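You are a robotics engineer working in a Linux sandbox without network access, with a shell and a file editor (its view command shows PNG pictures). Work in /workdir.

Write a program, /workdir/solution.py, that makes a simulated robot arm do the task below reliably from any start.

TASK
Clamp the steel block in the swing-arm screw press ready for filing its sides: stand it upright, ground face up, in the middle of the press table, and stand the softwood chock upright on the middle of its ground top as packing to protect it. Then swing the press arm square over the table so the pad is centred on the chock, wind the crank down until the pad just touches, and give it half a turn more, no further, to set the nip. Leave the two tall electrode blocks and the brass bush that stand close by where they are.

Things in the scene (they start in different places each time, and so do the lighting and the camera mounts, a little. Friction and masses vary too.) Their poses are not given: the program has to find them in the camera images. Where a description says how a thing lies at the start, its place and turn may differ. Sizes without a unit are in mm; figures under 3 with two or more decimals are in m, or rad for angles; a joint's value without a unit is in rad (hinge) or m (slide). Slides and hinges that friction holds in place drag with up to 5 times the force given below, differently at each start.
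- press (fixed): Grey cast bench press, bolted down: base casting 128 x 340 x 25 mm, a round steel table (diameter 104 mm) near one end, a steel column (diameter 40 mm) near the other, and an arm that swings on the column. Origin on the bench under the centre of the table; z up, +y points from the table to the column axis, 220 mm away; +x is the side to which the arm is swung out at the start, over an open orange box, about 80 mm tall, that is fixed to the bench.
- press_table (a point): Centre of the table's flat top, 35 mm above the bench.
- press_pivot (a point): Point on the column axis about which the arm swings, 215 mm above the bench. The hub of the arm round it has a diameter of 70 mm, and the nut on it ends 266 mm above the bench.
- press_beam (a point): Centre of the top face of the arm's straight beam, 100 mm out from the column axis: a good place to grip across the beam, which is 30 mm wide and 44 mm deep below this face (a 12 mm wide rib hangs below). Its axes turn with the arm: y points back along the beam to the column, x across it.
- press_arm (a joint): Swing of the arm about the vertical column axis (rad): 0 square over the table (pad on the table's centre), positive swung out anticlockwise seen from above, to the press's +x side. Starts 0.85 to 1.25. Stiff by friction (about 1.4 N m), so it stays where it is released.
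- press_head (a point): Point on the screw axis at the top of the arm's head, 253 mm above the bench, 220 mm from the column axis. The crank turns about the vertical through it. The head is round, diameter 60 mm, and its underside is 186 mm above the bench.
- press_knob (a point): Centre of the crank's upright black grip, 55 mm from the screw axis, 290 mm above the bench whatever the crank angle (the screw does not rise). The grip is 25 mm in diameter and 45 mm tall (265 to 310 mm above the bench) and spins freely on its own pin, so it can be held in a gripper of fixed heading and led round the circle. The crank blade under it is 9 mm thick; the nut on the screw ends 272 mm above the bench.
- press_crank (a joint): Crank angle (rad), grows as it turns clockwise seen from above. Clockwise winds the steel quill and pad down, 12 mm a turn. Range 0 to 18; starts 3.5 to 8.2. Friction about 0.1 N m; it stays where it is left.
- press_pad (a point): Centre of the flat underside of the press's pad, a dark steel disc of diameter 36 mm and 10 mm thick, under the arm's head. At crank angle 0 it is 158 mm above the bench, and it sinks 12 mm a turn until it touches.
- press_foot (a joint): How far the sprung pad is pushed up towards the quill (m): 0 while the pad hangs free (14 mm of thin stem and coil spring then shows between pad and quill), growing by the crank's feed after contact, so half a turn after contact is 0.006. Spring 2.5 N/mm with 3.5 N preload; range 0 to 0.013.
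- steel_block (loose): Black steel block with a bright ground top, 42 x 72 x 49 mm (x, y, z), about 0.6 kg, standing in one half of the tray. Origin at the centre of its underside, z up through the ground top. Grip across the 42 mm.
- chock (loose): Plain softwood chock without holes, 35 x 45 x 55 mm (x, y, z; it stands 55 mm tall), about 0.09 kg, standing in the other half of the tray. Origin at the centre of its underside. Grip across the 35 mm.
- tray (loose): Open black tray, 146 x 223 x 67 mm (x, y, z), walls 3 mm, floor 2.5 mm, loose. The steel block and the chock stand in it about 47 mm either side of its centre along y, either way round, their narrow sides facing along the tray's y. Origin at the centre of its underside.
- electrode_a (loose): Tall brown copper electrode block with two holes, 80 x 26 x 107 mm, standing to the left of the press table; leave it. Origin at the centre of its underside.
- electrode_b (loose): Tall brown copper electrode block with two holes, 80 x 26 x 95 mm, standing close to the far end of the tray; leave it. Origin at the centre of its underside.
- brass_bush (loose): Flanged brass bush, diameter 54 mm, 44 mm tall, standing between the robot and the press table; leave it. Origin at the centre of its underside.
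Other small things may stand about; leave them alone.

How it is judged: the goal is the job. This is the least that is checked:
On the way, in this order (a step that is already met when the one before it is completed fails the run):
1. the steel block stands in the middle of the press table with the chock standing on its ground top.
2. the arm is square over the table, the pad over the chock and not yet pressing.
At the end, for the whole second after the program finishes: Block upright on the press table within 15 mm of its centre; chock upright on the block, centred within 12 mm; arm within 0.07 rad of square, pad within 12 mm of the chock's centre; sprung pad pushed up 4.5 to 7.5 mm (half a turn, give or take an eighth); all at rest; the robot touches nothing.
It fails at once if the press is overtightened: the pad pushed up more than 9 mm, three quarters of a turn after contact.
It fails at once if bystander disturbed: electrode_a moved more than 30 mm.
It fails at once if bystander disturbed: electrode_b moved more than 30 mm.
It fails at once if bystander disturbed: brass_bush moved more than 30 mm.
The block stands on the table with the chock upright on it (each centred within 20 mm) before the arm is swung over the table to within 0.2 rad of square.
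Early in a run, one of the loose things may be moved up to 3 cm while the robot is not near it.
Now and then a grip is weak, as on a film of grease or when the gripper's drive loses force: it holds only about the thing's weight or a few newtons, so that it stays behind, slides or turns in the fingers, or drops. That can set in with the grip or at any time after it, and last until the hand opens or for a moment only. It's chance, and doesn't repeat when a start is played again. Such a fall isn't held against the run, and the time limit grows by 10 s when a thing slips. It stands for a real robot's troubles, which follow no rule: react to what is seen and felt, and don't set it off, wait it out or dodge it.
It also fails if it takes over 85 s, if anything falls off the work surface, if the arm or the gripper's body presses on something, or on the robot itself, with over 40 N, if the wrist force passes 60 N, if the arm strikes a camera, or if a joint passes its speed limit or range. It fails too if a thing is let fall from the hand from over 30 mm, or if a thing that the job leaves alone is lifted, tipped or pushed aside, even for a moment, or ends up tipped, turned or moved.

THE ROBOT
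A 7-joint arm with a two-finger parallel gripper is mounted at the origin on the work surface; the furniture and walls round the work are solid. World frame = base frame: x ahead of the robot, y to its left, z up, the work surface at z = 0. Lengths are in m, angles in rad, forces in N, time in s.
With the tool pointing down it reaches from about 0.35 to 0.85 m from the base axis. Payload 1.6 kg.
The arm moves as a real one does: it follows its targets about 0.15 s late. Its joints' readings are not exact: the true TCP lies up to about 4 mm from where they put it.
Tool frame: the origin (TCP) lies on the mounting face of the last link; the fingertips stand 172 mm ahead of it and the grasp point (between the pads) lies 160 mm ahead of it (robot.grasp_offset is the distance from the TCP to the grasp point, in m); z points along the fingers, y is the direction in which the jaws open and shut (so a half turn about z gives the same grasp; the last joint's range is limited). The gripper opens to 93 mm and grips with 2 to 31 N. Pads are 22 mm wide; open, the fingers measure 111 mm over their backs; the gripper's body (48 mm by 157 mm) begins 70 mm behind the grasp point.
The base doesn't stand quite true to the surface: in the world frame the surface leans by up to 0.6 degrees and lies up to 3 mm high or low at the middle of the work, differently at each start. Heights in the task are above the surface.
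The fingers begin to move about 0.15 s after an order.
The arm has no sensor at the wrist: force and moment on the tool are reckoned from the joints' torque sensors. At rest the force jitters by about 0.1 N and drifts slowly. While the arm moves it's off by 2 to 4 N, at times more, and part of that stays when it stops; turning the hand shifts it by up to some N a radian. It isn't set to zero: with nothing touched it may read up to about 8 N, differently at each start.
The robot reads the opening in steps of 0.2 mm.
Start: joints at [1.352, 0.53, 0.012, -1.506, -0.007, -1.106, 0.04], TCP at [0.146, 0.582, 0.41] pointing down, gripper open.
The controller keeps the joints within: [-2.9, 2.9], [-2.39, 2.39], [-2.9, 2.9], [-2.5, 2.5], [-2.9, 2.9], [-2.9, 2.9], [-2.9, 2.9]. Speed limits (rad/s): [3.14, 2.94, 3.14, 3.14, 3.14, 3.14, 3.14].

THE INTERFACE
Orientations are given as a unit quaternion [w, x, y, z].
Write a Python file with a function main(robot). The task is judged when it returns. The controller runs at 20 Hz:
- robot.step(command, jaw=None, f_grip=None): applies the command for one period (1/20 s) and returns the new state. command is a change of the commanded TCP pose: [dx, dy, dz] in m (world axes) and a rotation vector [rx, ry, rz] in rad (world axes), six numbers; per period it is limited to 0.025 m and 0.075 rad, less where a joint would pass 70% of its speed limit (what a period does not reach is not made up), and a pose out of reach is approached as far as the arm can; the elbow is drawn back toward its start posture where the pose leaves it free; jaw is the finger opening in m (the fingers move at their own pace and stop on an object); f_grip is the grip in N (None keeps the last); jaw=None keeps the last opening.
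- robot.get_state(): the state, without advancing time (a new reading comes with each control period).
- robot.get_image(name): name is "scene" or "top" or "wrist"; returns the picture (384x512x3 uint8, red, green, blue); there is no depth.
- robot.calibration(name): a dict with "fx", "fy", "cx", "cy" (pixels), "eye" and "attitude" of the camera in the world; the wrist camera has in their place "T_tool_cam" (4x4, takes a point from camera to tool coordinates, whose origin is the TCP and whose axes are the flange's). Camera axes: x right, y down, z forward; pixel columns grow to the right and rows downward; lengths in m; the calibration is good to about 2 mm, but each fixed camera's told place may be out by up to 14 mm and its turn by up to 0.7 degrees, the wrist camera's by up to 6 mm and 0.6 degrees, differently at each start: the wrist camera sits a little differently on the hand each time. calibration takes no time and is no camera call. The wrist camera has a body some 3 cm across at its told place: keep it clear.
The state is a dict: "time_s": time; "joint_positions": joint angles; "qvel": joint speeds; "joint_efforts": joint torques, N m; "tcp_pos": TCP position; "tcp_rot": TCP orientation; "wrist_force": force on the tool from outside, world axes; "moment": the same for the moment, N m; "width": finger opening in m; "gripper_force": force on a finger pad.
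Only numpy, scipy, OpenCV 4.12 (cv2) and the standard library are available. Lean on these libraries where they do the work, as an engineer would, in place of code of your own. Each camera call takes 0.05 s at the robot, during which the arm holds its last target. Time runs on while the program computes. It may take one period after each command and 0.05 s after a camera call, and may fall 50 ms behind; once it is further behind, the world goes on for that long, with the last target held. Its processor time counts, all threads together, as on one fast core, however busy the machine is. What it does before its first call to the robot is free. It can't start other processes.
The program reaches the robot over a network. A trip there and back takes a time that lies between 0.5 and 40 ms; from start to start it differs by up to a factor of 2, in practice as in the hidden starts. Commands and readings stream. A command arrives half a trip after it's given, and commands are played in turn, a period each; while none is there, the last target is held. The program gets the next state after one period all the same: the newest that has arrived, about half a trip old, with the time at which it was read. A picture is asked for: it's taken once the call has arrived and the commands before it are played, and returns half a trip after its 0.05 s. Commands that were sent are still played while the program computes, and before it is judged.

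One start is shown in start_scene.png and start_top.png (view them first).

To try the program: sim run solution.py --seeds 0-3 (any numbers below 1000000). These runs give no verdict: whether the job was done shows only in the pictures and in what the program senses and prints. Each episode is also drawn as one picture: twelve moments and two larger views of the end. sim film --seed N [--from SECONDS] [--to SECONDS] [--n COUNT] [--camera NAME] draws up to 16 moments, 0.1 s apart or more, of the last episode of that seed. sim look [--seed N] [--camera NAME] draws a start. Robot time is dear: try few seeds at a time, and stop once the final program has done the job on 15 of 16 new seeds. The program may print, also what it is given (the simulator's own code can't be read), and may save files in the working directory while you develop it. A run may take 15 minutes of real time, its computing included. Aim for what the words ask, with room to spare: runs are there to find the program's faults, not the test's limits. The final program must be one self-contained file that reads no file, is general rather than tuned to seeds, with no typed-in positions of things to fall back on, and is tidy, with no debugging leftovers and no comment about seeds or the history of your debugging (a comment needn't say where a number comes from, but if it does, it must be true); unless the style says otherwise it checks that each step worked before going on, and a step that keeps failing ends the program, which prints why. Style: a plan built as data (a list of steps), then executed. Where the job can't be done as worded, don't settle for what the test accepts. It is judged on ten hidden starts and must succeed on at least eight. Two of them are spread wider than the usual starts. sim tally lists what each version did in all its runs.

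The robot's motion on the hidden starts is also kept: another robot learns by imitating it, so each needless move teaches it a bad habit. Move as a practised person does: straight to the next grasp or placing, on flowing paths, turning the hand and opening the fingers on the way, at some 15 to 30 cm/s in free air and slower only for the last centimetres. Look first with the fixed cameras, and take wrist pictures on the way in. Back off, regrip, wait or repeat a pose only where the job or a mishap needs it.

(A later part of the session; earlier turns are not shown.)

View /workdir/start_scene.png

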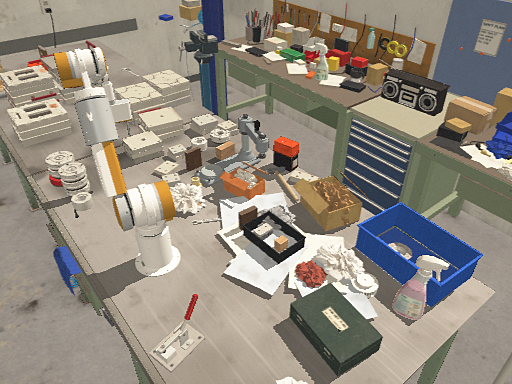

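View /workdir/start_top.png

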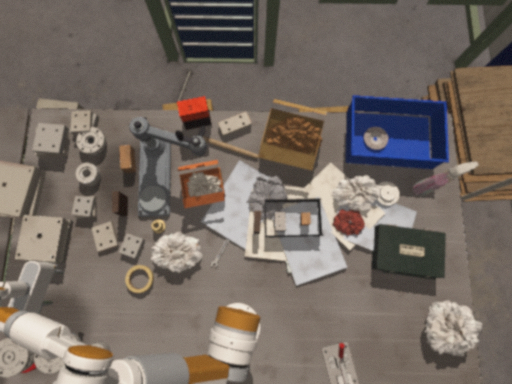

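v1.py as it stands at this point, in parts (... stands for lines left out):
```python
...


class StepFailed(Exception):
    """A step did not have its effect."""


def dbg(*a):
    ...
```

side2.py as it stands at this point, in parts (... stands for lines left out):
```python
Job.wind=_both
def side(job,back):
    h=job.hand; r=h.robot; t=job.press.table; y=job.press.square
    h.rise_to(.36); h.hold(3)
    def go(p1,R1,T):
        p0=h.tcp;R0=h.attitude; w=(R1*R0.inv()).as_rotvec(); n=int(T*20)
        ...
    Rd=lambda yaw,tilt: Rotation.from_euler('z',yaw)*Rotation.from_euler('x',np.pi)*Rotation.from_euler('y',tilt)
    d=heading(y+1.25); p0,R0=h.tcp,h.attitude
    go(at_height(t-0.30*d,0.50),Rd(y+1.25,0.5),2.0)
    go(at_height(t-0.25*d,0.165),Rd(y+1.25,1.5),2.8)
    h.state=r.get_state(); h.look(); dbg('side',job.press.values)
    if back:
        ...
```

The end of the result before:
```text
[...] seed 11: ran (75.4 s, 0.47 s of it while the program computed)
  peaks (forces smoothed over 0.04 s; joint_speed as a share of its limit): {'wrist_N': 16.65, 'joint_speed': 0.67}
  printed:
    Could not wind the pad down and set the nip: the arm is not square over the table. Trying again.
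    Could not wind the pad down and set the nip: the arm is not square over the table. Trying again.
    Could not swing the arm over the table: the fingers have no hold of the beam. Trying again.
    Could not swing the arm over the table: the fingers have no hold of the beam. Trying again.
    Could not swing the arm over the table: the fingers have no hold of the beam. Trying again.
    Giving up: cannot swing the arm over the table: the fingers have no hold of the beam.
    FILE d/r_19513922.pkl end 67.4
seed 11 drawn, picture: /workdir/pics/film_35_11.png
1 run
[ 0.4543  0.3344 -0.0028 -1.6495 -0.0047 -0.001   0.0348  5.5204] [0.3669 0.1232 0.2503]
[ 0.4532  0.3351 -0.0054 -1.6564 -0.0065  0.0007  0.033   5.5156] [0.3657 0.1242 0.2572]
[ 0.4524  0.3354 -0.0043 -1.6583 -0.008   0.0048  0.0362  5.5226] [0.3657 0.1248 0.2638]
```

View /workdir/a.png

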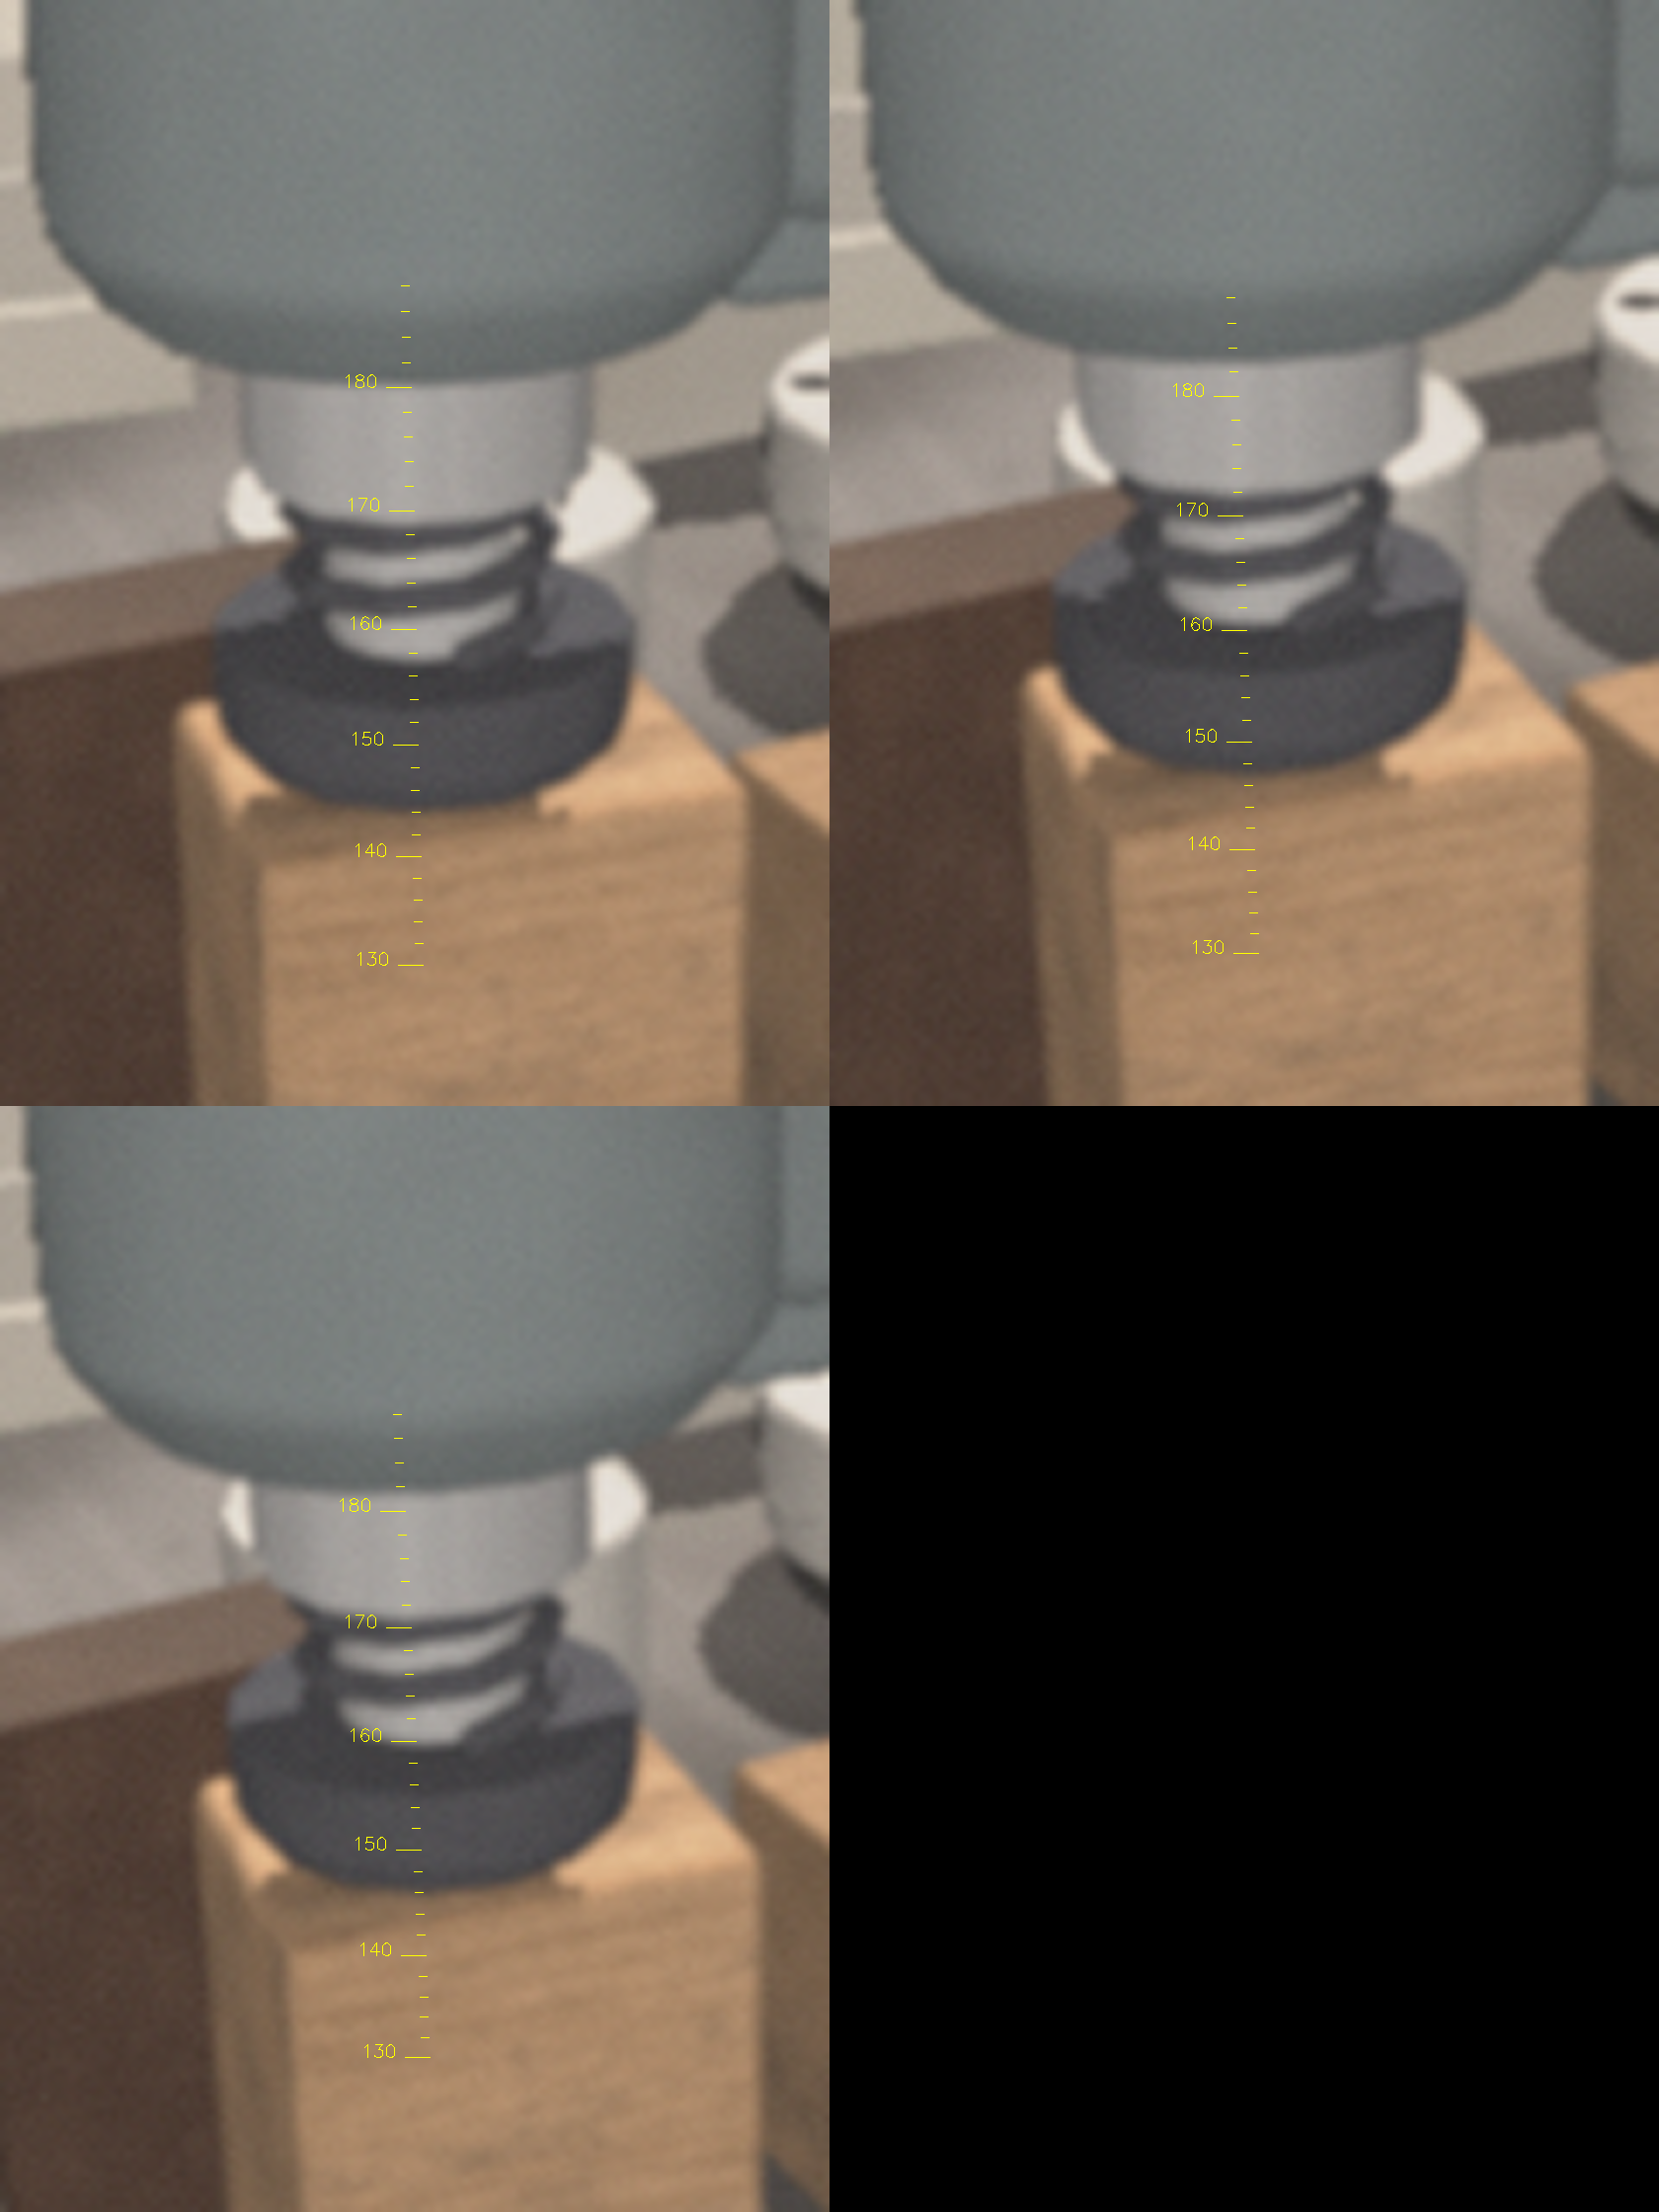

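```bash
cd /workdir; cp solution.py v2.py; python3 - <<'E'
s=open('solution.py').read()
def rep(a,b,n=1):
    global s
    assert s.count(a)>=1,a
    s=s.replace(a,b)
rep('''    """A step did not have its effect. `resume` names the step to go back to, if not the usual one."""

    def __init__(self, reason, resume=None):
        super().__init__(reason)
        self.resume = resume
''','''    """A step did not have its effect."""
''')
rep("PICTURE_AGE = 0.06","PICTURE_AGE = 0.055")
rep('''    pose: np.ndarray = None
''','''    holes: tuple = ()               # in its top, in mm
    pose: np.ndarray = None
''')
rep('''    seen: bool = False              # by the wrist camera, where it now stands
    astray: bool = False            # it has left the place where it stood at the start
''','''    seen: bool = False              # by the wrist camera, where it now is
    where: str = "tray"             # or "hand", "seat", "lost", or "found" again
''')
rep('''An upright box. A pose is the centre of its top, the heading of its long side and its pitch."""''','''An upright box, to be gripped across its width.

    A pose is the centre of its top, the heading of its length and its pitch about its width.
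    """''')
rep("edges = [] if self.wooden else [circle((x, 4, 0), 2.2, 6, -1) for x in (-18.2, 18.2)]","edges = [circle((x, y, 0), 2.2, 6, -1) for x, y in self.holes]")
rep("half[1 - k % 2], 14 if k % 2 else 10","half[1 - k % 2], 14 if half[1 - k % 2] == max(half) else 10")
rep("if not self.seen and not self.wooden:       # the block's holes lie to one side","if self.holes and not self.seen:        # they lie to one side")
rep('''    def corners(self, pose):''','''    def swap_sides(self):
        """Describe the thing a quarter turn round, so that it is gripped by its other two sides."""
        self.length, self.width = self.width, self.length
        self.holes = tuple((y, -x) for x, y in self.holes)
        self.pose = self.pose + (0, 0, 0, TURN / 4, 0)

    def room(self, obstacles):
        """The least room for a finger between obstacle points and the sides across (width, length)."""
        x, y = abs((obstacles - self.pose[:3]) @ rot_z(self.pose[3])).T[:2]
        return (np.min(y[x < 15 * MM], initial=1) - self.width / 2,
                np.min(x[y < 15 * MM], initial=1) - self.length / 2)

    def corners(self, pose):''')
rep('''        tcp = target[:3] + self.robot.grasp_offset * UP
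        attitude = Rotation.from_matrix(rot_z(target[3]) @ FLIP)
        command = np.r_[tcp - self.tcp, (attitude * self.attitude.inv()).as_rotvec()]
        self.tcp, self.attitude = tcp, attitude
        self.state = self.robot.step(command, jaw=self.jaw, f_grip=self.grip)
''','''        shift = target[:3] + self.robot.grasp_offset * UP - self.tcp
        turn = (Rotation.from_matrix(rot_z(target[3]) @ FLIP) * self.attitude.inv()).as_rotvec()
        command = np.r_[shift, turn] / max(1, np.linalg.norm(shift) / 0.024, np.linalg.norm(turn) / 0.07)
        self.tcp, self.attitude = self.tcp + command[:3], Rotation.from_rotvec(command[3:]) * self.attitude
        self.state = self.robot.step(command, jaw=self.jaw, f_grip=self.grip)
''')
rep('''        Each cue (mark, action) is run once past its mark, which counts from the end if negative.
''','''        Each cue (mark, action) is run once past its mark, which counts from the end if negative.
        An action that is a generator is spread over several periods, so that the hand moves on.
''')
rep('''        mark = pace = 0.0
''','''        mark, pace, work = 0.0, 0.0, iter(())
''')
rep('''            if cues and mark >= cues[0][0]:
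                cues.pop(0)[1]()
''','''            if next(work, True) is None:
                continue
            if cues and mark >= cues[0][0]:
                work = cues.pop(0)[1]() or work
                next(work, None)
''')
rep('''    def rise_to(self, z):
        if z > self.target[2] + MM:
            self.travel(Course(np.array([self.target[:3], at_height(self.target, z)])), self.target[3])
''','''    def go_to_height(self, z, speed=CRUISE, until=None):
        course = Course(np.array([self.target[:3], at_height(self.target, z)]), speed)
        return self.travel(course, self.target[3], until=until)
''')
a=s.index('# ---------------------------------------------------------------- the job')
s=s[:a]+'''# ---------------------------------------------------------------- the job

class Job:
    GRASP_HEIGHT = 33 * MM      # of the grasp point above a thing's underside
    CARRY_HEIGHT = 160 * MM     # of the grasp point: the load clears the electrodes
    HEAD_BERTH = 190 * MM       # hand to screw axis: the camera clears the knob
    OVER_KNOB = 370 * MM        # height from which the camera takes in the whole crank
    BEAM_RADIUS = 118 * MM      # as far out as the gripper's body clears the knob
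    PLAY = 26 * MM              # by which the fingers open wider than what they take

    def __init__(self, robot):
        self.robot = robot
        self.hand = Hand(robot)
        self.block = Thing("block", 72 * MM, 42 * MM, 49 * MM, grip=31, wooden=False, holes=((-18.2, 4), (18.2, 4)))
        self.chock = Thing("chock", 45 * MM, 35 * MM, 55 * MM, grip=25, wooden=True)
        self.touch_angle = (PAD_AT_ZERO - TABLE_TOP - self.block.height - self.chock.height) / FEED
        self.press = self.tray = self.chock_side = None
        self.table_seen = self.nip_set = False

    # -------- where things are

    def survey(self):
        """Find the press, the tray and the chock's half of it in the overhead picture."""
        lens = self.robot.calibration("top")
        view = View(self.robot.get_image("top"), lens, np.array(lens["eye"]),
                    Rotation.from_quat(lens["attitude"], scalar_first=True).as_matrix())
        self.hand.look()
        self.press, self.tray = Press(view), spot_tray(view)
        self.chock_side = 1
        self.sort_out_tray(view)
        dbg('survey', self.press.values, self.tray, self.chock_side)

    def surveyed(self):
        return self.chock_side is not None

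    def slot(self, thing, side):
        """The pose of a thing in the middle of one half of the tray."""
        middle = self.tray[:3] + side * TRAY_SLOT * heading(self.tray[3] + TURN / 4)
        yaw = self.tray[3] + (thing.width > thing.length) * TURN / 4
        return np.r_[middle + (TRAY_FLOOR + thing.height) * UP, yaw, 0]

    def sort_out_tray(self, view):
        """The chock is in the half that shows more wood, and the block in the other."""
        wood = {side: sample(view.wood, view.project(self.slot(self.chock, side)[:3] + grid(0.04, 0.003))).mean()
                for side in (1, -1)}
        dbg('wood', wood)
        if wood[-self.chock_side] > wood[self.chock_side] + 0.01:
            self.chock_side *= -1
        self.chock.pose = self.slot(self.chock, self.chock_side)
        self.block.pose = self.slot(self.block, -self.chock_side)

    def look_into_tray(self, thing):
        """Find the tray and what is still in it afresh, since any of them may have been moved."""
        view = self.hand.look()[0]
        yield
        fit = fit_tray(view, self.tray, 0.045)
        if fit.holds(0.4):
            self.tray = fit.values
        if not self.chock.seen and self.block.where == "tray":
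            self.sort_out_tray(view)
        elif not thing.seen:
            thing.pose = self.slot(thing, self.chock_side * (1 if thing is self.chock else -1))
        for each in (self.block, self.chock):
            if each.where == "tray":
                yield
                each.look(view, 0.039, 0.24)
        self.choose_grasp(thing)

    def find_again(self, thing):
        """Look from above for a thing that was missed or dropped, round where it should have landed."""
        hand = self.hand
        hand.jaw = FULL_OPENING
        here, above = hand.target[:3], at_height(thing.pose, 0.21)
        hand.travel(Course(rounded(here, [(at_height(here, max(here[2], 0.19)), 0.06)], above)), hand.target[3])
        hand.hold(2)
        view = hand.look()[0]
        levels = {self.press.ground(above + shift) for shift in grid(0.08, 0.02)}
        if thing is self.chock and flat(above - self.block.pose[:3]) < 0.08:
            levels.add(self.block.pose[2])
        thing.seen = False
        fits = [thing.locate(view, [np.r_[at_height(above, z + thing.height), yaw, 0] for yaw in np.arange(0, np.pi, 0.09)],
                             grid(0.08, 2 * MM), (0.01, 0.01, 0.005, 0.1, 0.003)) for z in levels]
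        fit = max(fits, key=lambda fit: fit.support)
        if not fit.holds(0.5):
            raise StepFailed(f"the {thing.name} is not to be seen standing upright")
        thing.pose, thing.seen = fit.values, True
        thing.where = "seat" if self.on_seat(thing) else "found"

    def seat(self, thing):
        return self.press.table if thing is self.block else self.block.pose[:3]

    def on_seat(self, thing):
        off = thing.pose[:3] - thing.height * UP - self.seat(thing)
        return flat(off) < 7 * MM and abs(off[2]) < 10 * MM

    def round_the_head(self, start, end, z):
        """The waypoint, if one is needed, that leads past the swung-out head on the robot's side."""
        gate = at_height(self.press.head - self.HEAD_BERTH * heading(self.press.square), z)
        (x0, y0, _), (x1, y1, _) = (np.array([start, end]) - gate) @ rot_z(self.press.square)
        return [(gate, 0.15)] if y0 * y1 < 0 and (x0 * y1 - x1 * y0) / (y1 - y0) > 0 else []

    # -------- block and chock

    def choose_grasp(self, thing):
        """Open the fingers as far as the room beside the thing allows, turning to its other sides if need be."""
        x, y, _ = (TRAY / 2 - 3 * MM) / MM
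        walls = [line((x, -y, 0), (x, y, 0), 50), line((-x, y, 0), (x, y, 0), 35)]
        obstacles = [moved(np.vstack(walls), rot_z(self.tray[3] + turn), self.tray[:3]) for turn in (0, np.pi)]
        other = self.chock if thing is self.block else self.block
        if other.where == "tray":
            obstacles.append(moved(other.edges(other.pose, other.pose[:3] + UP), other.turn(other.pose), other.pose[:3]))
        room, other_room = thing.room(np.vstack(obstacles)[:, :3])
        dbg('room', room, other_room)
        if room < 17 * MM and other_room > room:
            thing.swap_sides()
            room = other_room
        play = np.clip(2 * (room - 13 * MM), 8 * MM, self.PLAY if thing.seen else 40 * MM)
        self.hand.jaw = min(thing.width + play, FULL_OPENING)

    def pick(self, thing):
        hand, press = self.hand, self.press

        def grasp():
            nonlocal yaw
            yaw += wrap(thing.pose[3] - yaw, np.pi)
            if abs(yaw - bearing(thing.pose)) > WRIST_RANGE:
                yaw -= np.pi * np.sign(yaw - bearing(thing.pose))
            return np.r_[thing.pose[:3] + (self.GRASP_HEIGHT - thing.height) * UP, yaw]

        def look_at_table():
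            view, before = hand.look()[0], press.table
            yield
            self.table_seen = press.look_at_table(view, 0.04)
            drift = at_height(press.table - before, 0)      # the overhead camera's error
            self.tray[:3] += drift
            thing.pose[:3] += drift

        def look_closely():
            thing.look(hand.look()[0], *((0.006, 0.06) if thing.seen else (0.018, 0.18)))

        yaw = press.square + 0.3 * bearing(thing.pose)
        here, end = hand.target[:3], grasp()
        over = end[:3] + 0.21 * UP
        cues = [(-0.085, look_closely)]
        if thing.where == "found":
            self.choose_grasp(thing)
            end = grasp()
            waypoints = [(at_height(end, here[2] - 0.02), 0.06)]
        elif self.table_seen:
            waypoints = [(at_height(here, max(here[2], 0.19)), 0.07), *self.round_the_head(here, over, 0.22), (over, 0.13)]
        else:
            lookout = at_height(press.table - 0.08 * heading(press.square), 0.33)
            waypoints = [(lookout, 0.2), *self.round_the_head(lookout, over, 0.32), (over, 0.13)]
            cues.append((np.linalg.norm(lookout - here) - 0.015, look_at_table))
        if thing.where == "tray":
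            cues.append((-0.21, lambda: self.look_into_tray(thing)))
        try:
            hand.travel(Course(rounded(here, waypoints, end[:3])), end[3], grasp, cues,
                        turning=(0.05, 0.22) if thing.where == "tray" else (0, 0.08))
            self.take_hold(thing.name, thing.width, thing.grip)
        except StepFailed:
            thing.where = "lost"
            raise
        thing.where = "hand"
        thing.in_hand = np.array([0, 0, thing.height - self.GRASP_HEIGHT, wrap(thing.pose[3] - hand.target[3]), 0])

    def take_hold(self, name, width, grip):
        """Close the fingers, once more if they are on the thing but the grip is weak."""
        opening = self.hand.jaw
        for _ in range(2):
            if self.hand.close(width, grip):
                return
            missed = not self.hand.grips(width)
            self.hand.open(opening)
            if missed:
                break
        raise StepFailed(f"the fingers have no firm hold of the {name}")

    def carry(self, thing, seat, yaw, look_at_seat):
        """Carry a thing to seat(), lower it until it is felt to stand there, and let go."""
        hand = self.hand
        depth, poses, forces = 10 * MM, [hand.pose], []
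        last_stretch = 0.045

        def end_pose():
            middle = thing.in_hand[:3] - thing.turn(thing.in_hand)[:, 2] * thing.height / 2
            return np.r_[seat() - rot_z(yaw) @ at_height(middle, 0) + (thing.hang() - depth) * UP, yaw]

        def look_at_load():
            thing.look_in_hand(hand.look()[1])

        def look_ahead():
            view, local = hand.look()
            thing.look_in_hand(local)
            yield
            local.hide(thing.corners(thing.in_hand))
            look_at_seat(view)

        def touching(to_go):
            poses.append(hand.pose)
            forces.append(hand.force[2])
            if not hand.grips(thing.width):
                landing = poses[-1] + 2 * (poses[-1] - poses[-2])
                thing.pose, thing.where = np.r_[landing + (0, 0, 0, thing.in_hand[3]), 0], "lost"
                raise StepFailed(f"the {thing.name} slipped out of the fingers")
            return to_go < last_stretch and forces[-1] - np.median(forces[-14:]) > 6

        here, end = hand.target[:3], end_pose()
        above = at_height(end, max(self.CARRY_HEIGHT, end[2] + 0.07))
        waypoints = [(at_height(here, max(self.CARRY_HEIGHT, here[2] + 0.04)), 0.05),
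                     *self.round_the_head(here, above, self.CARRY_HEIGHT), (above, 0.05)]
        course = Course(rounded(here, waypoints, end[:3]), creep=depth + 2 * MM)
        if (hand.travel(course, yaw, end_pose, [(0.06, look_at_load), (-0.085, look_ahead)], touching, (0.09, 0.1))
                and hand.go_to_height(hand.target[2] - 0.025, CREEP, touching)):
            raise StepFailed(f"there is nothing to be felt under the {thing.name}")
        dbg('touch', hand.pose - end_pose() - (0, 0, depth, 0))
        hand.yield_to_contact()
        thing.pose, thing.where = np.r_[seat() + thing.height * UP, yaw + thing.in_hand[3], 0], "lost"
        hand.open(hand.opening)
        hand.hold()
        if not thing.look(hand.look()[0], 0.012, 0.06):
            raise StepFailed(f"the {thing.name} is not to be seen where it was set down")
        thing.where = "found"

    def place(self, thing):
        def look_at_table(view):
            self.table_seen |= self.press.look_at_table(view, 0.012 if self.table_seen else 0.04)

        def look_at_block(view):
            if self.block.look(view, 0.033, 0.12) and not self.on_seat(self.block):
                self.block.where = "lost"
                raise StepFailed("the block is no longer in the middle of the table")

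        # The long sides of block and chock lie along the press.
        yaw = self.press.square + (thing.width > thing.length) * TURN / 4
        self.carry(thing, lambda: self.seat(thing), yaw, look_at_table if thing is self.block else look_at_block)
        if not self.on_seat(thing):
            thing.where = "lost"
            raise StepFailed(f"the {thing.name} stands off centre")
        thing.where = "seat"

    def put_chock_back(self):
        slot = self.slot(self.chock, self.chock_side)
        self.carry(self.chock, lambda: slot[:3] - self.chock.height * UP, wrap(slot[3], np.pi), lambda view: None)
        self.chock.where = "tray"

    def hand_free_for_block(self):
        return self.block.where == "seat" or self.chock.where != "hand"

    # -------- arm and crank

    def swing(self):
        hand, press = self.hand, self.press
        sightings = []

        def grasp():
            point = press.point("arm", (0, -self.BEAM_RADIUS, BEAM_TOP - 12 * MM))
            return np.r_[point, press.square + press.values[Press.ARM]]

        def look():
            view = hand.look()[0]
            yield
            view.hide(np.vstack([self.block.corners(self.block.pose), self.chock.corners(self.chock.pose)]))
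            sightings.append(press.look_at_arm(view))
            if sightings == [False, False]:
                raise StepFailed("the press arm is not to be seen")

        here, end = hand.target[:3], grasp()
        hand.jaw = BEAM_WIDTH + self.PLAY + 6 * MM
        waypoints = [(at_height(here, self.OVER_KNOB), 0.13), (at_height(end, self.OVER_KNOB), 0.08)]
        hand.travel(Course(rounded(here, waypoints, end[:3])), end[3], grasp, [(-0.18, look), (-0.09, look)],
                    turning=(0.06, 0.09))
        self.take_hold("beam", BEAM_WIDTH, 31)
        try:
            self.lead_arm()
        finally:
            hand.yield_to_contact()
            hand.open(hand.opening)

    def lead_arm(self):
        """Lead the beam round the column, running ahead of it by as much as the robot yields."""
        hand, press = self.hand, self.press
        start, free, first = hand.target, hand.force, press.values[Press.ARM]
        column = press.point("arm", (0, 0, BEAM_TOP - 12 * MM))
        radius = start[:3] - column
        periods, lead = int(14 + 22 * abs(first)), 0.0
        for period in range(1, periods + 20):
            turn = -first * ease(period / periods) - lead
            hand.step(np.r_[column + rot_z(turn) @ radius, start[3] + turn])
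            angle = first + wrap(bearing(hand.pose[:3] - column) - bearing(radius))
            press.values[Press.ARM] = angle
            lead += 0.15 * (angle - first * (1 - ease((period - LAG / PERIOD) / periods)))
            dbg('swing', turn, (hand.force - free) @ rot_z(hand.pose[3]), hand.width, angle, lead)
            if np.linalg.norm(hand.force - free) > 52:
                raise StepFailed("the arm is too stiff to swing")
            if not hand.grips(BEAM_WIDTH):
                raise StepFailed("the beam forced the fingers open")
            if period >= periods and abs(angle) < 0.004:
                break
        press.turned_to(Press.ARM, angle)

    def arm_square(self):
        return abs(self.press.values[Press.ARM]) < 0.03 or self.press.crank_about > self.touch_angle

    def wind(self):
        """Wind to half a turn past the angle at which the pad meets the stack of block and chock."""
        hand, press = self.hand, self.press
        goal, cautious = self.touch_angle + TURN / 2, []

        def grasp(angle=None):
            values = press.values if angle is None else np.r_[press.values[:Press.CRANK], angle]
            return np.r_[press.point("crank", (CRANK_LENGTH, 0, KNOB_TOP - 16 * MM), values), press.square]

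        def look(last):
            view = hand.look()[0]
            yield
            if not press.look_at_crank(view) and last:
                raise StepFailed("the crank is not to be seen")
            if not self.arm_square():
                raise StepFailed("the arm is not square over the table")

        def knob_lost(to_go):
            press.crank_about = goal - np.sign(goal - first) * to_go / CRANK_LENGTH
            dbg('wind', press.crank_about, (hand.force - free) @ rot_z(hand.pose[3]), hand.width)
            return not hand.grips(KNOB_WIDTH)

        here, end = hand.target[:3], grasp()
        waypoints = [(at_height(here, self.OVER_KNOB + 0.01), 0.05), (at_height(end, self.OVER_KNOB + 0.01), 0.05)]
        hand.travel(Course(rounded(here, waypoints, end[:3])), end[3], grasp,
                    [(-0.1, lambda: look(False)), (-0.055, lambda: look(True))])
        self.take_hold("knob", KNOB_WIDTH, 15)
        first, free = press.values[Press.CRANK], hand.force
        ring = np.array([grasp(angle)[:3] for angle in np.linspace(first, goal, 400)])
        try:
            if not hand.travel(Course(ring + hand.target[:3] - ring[0], speed=0.15), hand.target[3], until=knob_lost):
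                raise StepFailed("the knob slipped out of the fingers")
        finally:
            press.turned_to(Press.CRANK, press.crank_about)
            hand.open(hand.opening)
        hand.go_to_height(KNOB_TOP + 0.045)
        if not press.look_at_crank(hand.look()[0]):
            raise StepFailed("the crank is not to be seen")
        if abs(press.values[Press.CRANK] - goal) > 0.3:
            raise StepFailed("the crank is not at the half turn")
        self.nip_set = True


@dataclass
class Step:
    name: str
    action: Callable
    done: Callable


def make_plan(job):
    def stand(thing, seat):
        return [Step(f"find the {thing.name} again", lambda: job.find_again(thing), lambda: thing.where != "lost"),
                Step(f"pick up the {thing.name}", lambda: job.pick(thing), lambda: thing.where in ("hand", "seat")),
                Step(f"stand the {thing.name} on the {seat}", lambda: job.place(thing), lambda: thing.where == "seat")]

    return [Step("find the press and the tray", job.survey, job.surveyed),
            Step("put the chock back to free the hand", job.put_chock_back, job.hand_free_for_block),
            *stand(job.block, "table"),
            *stand(job.chock, "block"),
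            Step("swing the arm over the table", job.swing, job.arm_square),
            Step("wind the pad down and set the nip", job.wind, lambda: job.nip_set)]


def execute(plan, hand):
    """Always take the first step that is not done, so that a mishap leads back to the step that mends it."""
    tries = Counter()
    while step := next((step for step in plan if not step.done()), None):
        tries[step.name] += 1
        if tries[step.name] > TRIES:
            print(f"Giving up: could not {step.name} in {TRIES} tries.")
            return
        dbg('step', step.name)
        try:
            step.action()
        except StepFailed as failure:
            hand.brake()
            print(f"Could not {step.name}: {failure}.")
    print("Done: the block is clamped.")


def main(robot):
    job = Job(robot)
    execute(make_plan(job), job.hand)
    return job
'''
rep("TRIES = 4","TRIES = 4\nLAG = 0.14\nWRIST_RANGE = 2.45")
rep("        self.jaw, self.grip = 0.0, grip\n","        self.opening, self.jaw, self.grip = self.jaw, 0.0, grip\n")
rep("        self.jaw, self.grip = FULL_OPENING, None\n","        self.jaw, self.grip = FULL_OPENING, None\n        self.opening = FULL_OPENING     # before the fingers were last shut\n")
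rep('''    def open(self, opening):
        """Open the fingers, and wait until they are clear of what they held."""
        clear = min(self.width + 6 * MM, opening - 2 * MM)
        self.jaw = opening''','''    def open(self):
        """Open the fingers as they were, and wait until they are clear of what they held."""
        clear = min(self.width + 6 * MM, self.opening - 2 * MM)
        self.jaw = self.opening''')
rep("hand.open(hand.opening)","hand.open()"); rep("self.hand.open(opening)","self.hand.open()"); rep("        opening = self.hand.jaw\n","")
rep("goal, cautious = self.touch_angle + TURN / 2, []","goal = self.touch_angle + TURN / 2")
open('solution.py','w').write(s)
s=open('side2.py').read()
s=s.replace("h.rise_to(.36)","h.go_to_height(.37)").replace("""    Rd=lambda""","""        h.tcp=np.array(r.get_state()['tcp_pos']); h.attitude=Rotation.from_quat(r.get_state()['tcp_rot'],scalar_first=True)
    Rd=lambda""").replace("h.jaw=.06","h.jaw=.06; h.hold(6)").replace("go(at_height(t-0.25*d,0.165),Rd(y+1.25,1.5),2.8)","go(at_height(t-0.25*d,0.165),Rd(y+1.25,1.5),2.8); go(at_height(t-0.25*d,0.165),Rd(y+1.25,1.5),.4)")
open('side2.py','w').write(s)
E
cat > ruler.py <<'E'
from nip import *
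R=rec(sys.argv[1]); I=[]; k=None
for l in R['log']:
    if l[1]=='look': L=l
    if l[1]=='side':
        v=view(R,L); p=S.Press.__new__(S.Press); p.values=l[2]; print(l[2],v.eye)
        c=v.project(p.point('crank',(0,0,.16))); f=7
        im=cv2.resize(cv2.getRectSubPix(R['pics'][L[2]][1],(120,160),tuple(map(float,c.round()+.5))),None,fx=f,fy=f,interpolation=cv2.INTER_CUBIC)
        d=(v.eye-p.head)*[1,1,0]; d/=np.linalg.norm(d)
        for z in range(130,190,1):
            q=(v.project(p.point('crank',(0,0,z*1e-3))+d*.016)-c.round()+[59.5,79.5])*f
            cv2.line(im,(int(q[0])-(25 if z%10==0 else 14 if z%5==0 else 6),int(q[1])),(int(q[0]),int(q[1])),(255,255,0))
            if z%10==0: cv2.putText(im,str(z),(int(q[0])-70,int(q[1])),0,.6,(255,255,0))
        I.append(im)
sheet(I,2)
E
EXTRA=side2.py ./run.sh 11; python3 show.py 11 wind,look,mount | grep -v thing; python3 ruler.py 11
```

View /workdir/a.png

```text
seed 11: ran (54.03 s, 0.3 s of it while the program computed)
  peaks (forces smoothed over 0.04 s; joint_speed as a share of its limit): {'wrist_N': 17.68, 'joint_speed': 0.67}
  printed:
    Done: the block is clamped.
    FILE d/r_19822960.pkl end 46.2
seed 11 drawn, picture: /workdir/pics/film_36_11.png
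1 run
0.00 step find the press and the tray
0.32 wood {1: np.float32(0.0), -1: np.float32(0.34354058)}
0.32 survey [ 0.438  0.34   0.    -1.68   0.     0.     1.2    5.45 ] [ 0.346  -0.34    0.      1.0472] -1
0.32 step pick up the block
1.73 press [ 0.4561  0.3348  0.0004 -1.68   -0.0003  0.0003  1.2     5.45  ] 0.5625 1.0
3.98 tray 0.8224 [ 0.3674 -0.3433 -0.0011  1.0987] [ 0.0032  0.0019 -0.0011  0.0515] 0.6897 0.9062
3.98 wood {1: np.float32(0.0), -1: np.float32(0.3724058)}
4.08 room 0.0357 0.0257
5.60 close 0.0418 31.002
5.60 step stand the block on the table
8.88 press [ 0.4548  0.3378  0.0019 -1.68   -0.0004  0.0003  1.2     5.45  ] 0.5517 0.6042
10.18 touch [ 0.0002  0.0001 -0.0065 -0.    ]
10.60 step pick up the chock
13.67 tray 0.4907 [ 0.371  -0.3455 -0.0007  1.0951] [ 0.0036 -0.0022  0.0003 -0.0036] 0.5938 0.5
13.72 room 0.0402 0.0457
15.28 close 0.035 24.9983
15.28 step stand the chock on the block
20.14 touch [ 0.0003  0.0001 -0.0104  0.0001]
20.55 step swing the arm over the table
22.22 press [ 0.4544  0.3381  0.0007 -1.6666  0.0001  0.0015  1.2225  5.45  ] 0.3711 0.7644
22.63 press [ 0.4557  0.3372  0.0017 -1.6715 -0.0003  0.0011  1.2181  5.45  ] 0.405 0.5817
23.78 close 0.0299 30.9739
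23.83 swing -0.0022 [ 0.1145 -0.5239 -1.2496] 0.0299 1.2001 -0.0027
23.88 swing -0.0061 [ 0.0901 -0.4922 -1.3572] 0.0299 1.2001 -0.0054
23.93 swing -0.0141 [ 0.0595 -0.0054 -0.7697] 0.0299 1.2001 -0.0081
23.98 swing -0.026 [-0.3191 -1.2727 -2.0435] 0.0299 1.2001 -0.0103
24.03 swing -0.042 [-1.0452 -1.5084  1.2141] 0.0299 1.2 -0.0114
24.08 swing -0.0626 [-1.8755 -3.258   1.069 ] 0.0299 1.1999 -0.0108
24.13 swing -0.088 [ 0.1757 -7.6726 -2.0764] 0.0301 1.1996 -0.008
24.18 swing -0.1187 [ 2.242  -9.732  -3.0701] 0.0302 1.1954 -0.0029
24.23 swing -0.1543 [  2.8656 -10.4413  -3.3452] 0.0302 1.1806 0.0032
24.28 swing -0.1936 [ 0.6276 -8.8509 -1.4598] 0.0304 1.1555 0.0095
24.33 swing -0.2352 [ 0.062  -7.4413 -1.6821] 0.0304 1.1235 0.0152
24.38 swing -0.2783 [ 0.8397 -8.5756 -1.7761] 0.0302 1.0876 0.0201
24.43 swing -0.3225 [ 0.3821 -8.3145 -2.6881] 0.0302 1.0492 0.0244
24.48 swing -0.3676 [ 0.2235 -7.4926 -1.8617] 0.0304 1.0083 0.0279
24.53 swing -0.4133 [ 0.3068 -8.557  -3.3874] 0.0304 0.9654 0.0306
24.58 swing -0.4594 [-0.9659 -8.1297 -3.0198] 0.0304 0.9212 0.0326
24.63 swing -0.5057 [-2.5056 -6.4163 -2.1742] 0.0304 0.8762 0.0341
24.68 swing -0.5521 [-2.0057 -5.9901 -1.8443] 0.0304 0.8305 0.035
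24.73 swing -0.5984 [-2.8114 -5.9921 -2.4744] 0.0304 0.7843 0.0356
24.78 swing -0.6446 [-2.5901 -7.3912 -0.8246] 0.0304 0.7379 0.0359
24.83 swing -0.6906 [-3.0608 -8.9552 -3.0471] 0.0304 0.6912 0.0359
24.88 swing -0.736 [-2.8196 -7.2281 -5.0268] 0.0304 0.644 0.0356
24.93 swing -0.7807 [-2.1114 -7.2096 -0.5812] 0.0302 0.5971 0.0352
24.98 swing -0.8245 [-3.438  -5.4793  0.006 ] 0.0302 0.5514 0.0348
25.03 swing -0.8675 [-0.3939 -5.932  -0.5972] 0.0302 0.5061 0.0343
25.08 swing -0.9093 [-3.9844 -6.1104  1.1556] 0.0302 0.4611 0.0339
25.13 swing -0.9497 [-5.7287 -6.0798  1.1108] 0.0302 0.4168 0.0334
25.18 swing -0.9884 [-6.4747 -7.5129  2.0099] 0.0302 0.3734 0.0329
25.23 swing -1.0253 [-5.3226 -4.2218  3.1503] 0.0302 0.3313 0.0323
25.28 swing -1.0601 [-7.5608 -6.8538  3.5782] 0.0302 0.2906 0.0318
25.33 swing -1.0926 [-8.0474 -7.0868  2.9473] 0.0302 0.2514 0.0312
25.38 swing -1.1226 [-9.1364 -6.1179  3.8662] 0.0302 0.214 0.0305
25.43 swing -1.1497 [-7.0155 -5.5346  3.8646] 0.0302 0.1786 0.0297
25.48 swing -1.1739 [-7.8137 -5.0756  5.3291] 0.0302 0.1457 0.029
25.53 swing -1.1947 [-9.7673 -7.6465  6.6669] 0.0302 0.1153 0.0281
25.58 swing -1.2121 [-9.6227 -4.9168  7.2507] 0.0302 0.0877 0.0272
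25.63 swing -1.2258 [-8.961  -5.2807  8.113 ] 0.0302 0.0632 0.0263
25.68 swing -1.2356 [-8.8624 -3.8725  8.7642] 0.0302 0.0419 0.0253
25.73 swing -1.2412 [-10.6711  -3.9387   8.9353] 0.0302 0.0243 0.0243
25.78 swing -1.2424 [-10.4331  -3.6629   7.4664] 0.0302 0.0113 0.0235
25.83 swing -1.2416 [-9.6172 -4.6037  7.3122] 0.0302 0.0015 0.0226
26.13 step wind the pad down and set the nip
27.95 press [ 0.4558  0.3379  0.0011 -1.6704 -0.0006  0.0003  0.0138  5.45  ] 0.6531 0.875
27.95 crank 1.1173 5.49
28.00 press [ 0.4549  0.338  -0.0018 -1.6726 -0.0042 -0.0009  0.0159  5.5143] 0.5625 1.0
34.52 side [ 0.4549  0.338  -0.0018 -1.6726 -0.0042 -0.0009  0.0159  5.5143]
40.43 press [ 0.4556  0.3367 -0.0022 -1.6728 -0.004  -0.001   0.0158  5.5136] 0.5918 0.875
40.43 crank 1.216 5.49
40.43 press [ 0.4547  0.3366 -0.0039 -1.6742 -0.0056 -0.0004  0.017   5.5069] 0.6607 1.0
40.79 press [ 0.4545  0.3382 -0.004  -1.6723 -0.006  -0.0004  0.0182  5.5096] 0.6196 0.8214
40.79 crank 1.1388 5.49
40.79 press [ 0.4539  0.3381 -0.005  -1.6727 -0.0063  0.0004  0.0188  5.5125] 0.6327 0.875
41.79 close 0.0242 14.9996
46.15 press [ 0.4535  0.338  -0.0062 -1.6729 -0.0064  0.001   0.019  13.0907] 0.6818 0.7857
46.20 crank 1.2276 13.09
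46.20 press [ 0.4533  0.3382 -0.0069 -1.6734 -0.0074  0.0017  0.0196 13.0879] 0.7589 1.0
52.73 side [ 0.4533  0.3382 -0.0069 -1.6734 -0.0074  0.0017  0.0196 13.0879]
gaps [(27.9, 0.17), (28.6, 11.12), (46.1, 0.27)]
[ 0.4549  0.338  -0.0018 -1.6726 -0.0042 -0.0009  0.0159  5.5143] [0.3605 0.1299 0.2379]
[ 0.4533  0.3382 -0.0069 -1.6734 -0.0074  0.0017  0.0196 13.0879] [0.3589 0.1302 0.238 ]
```

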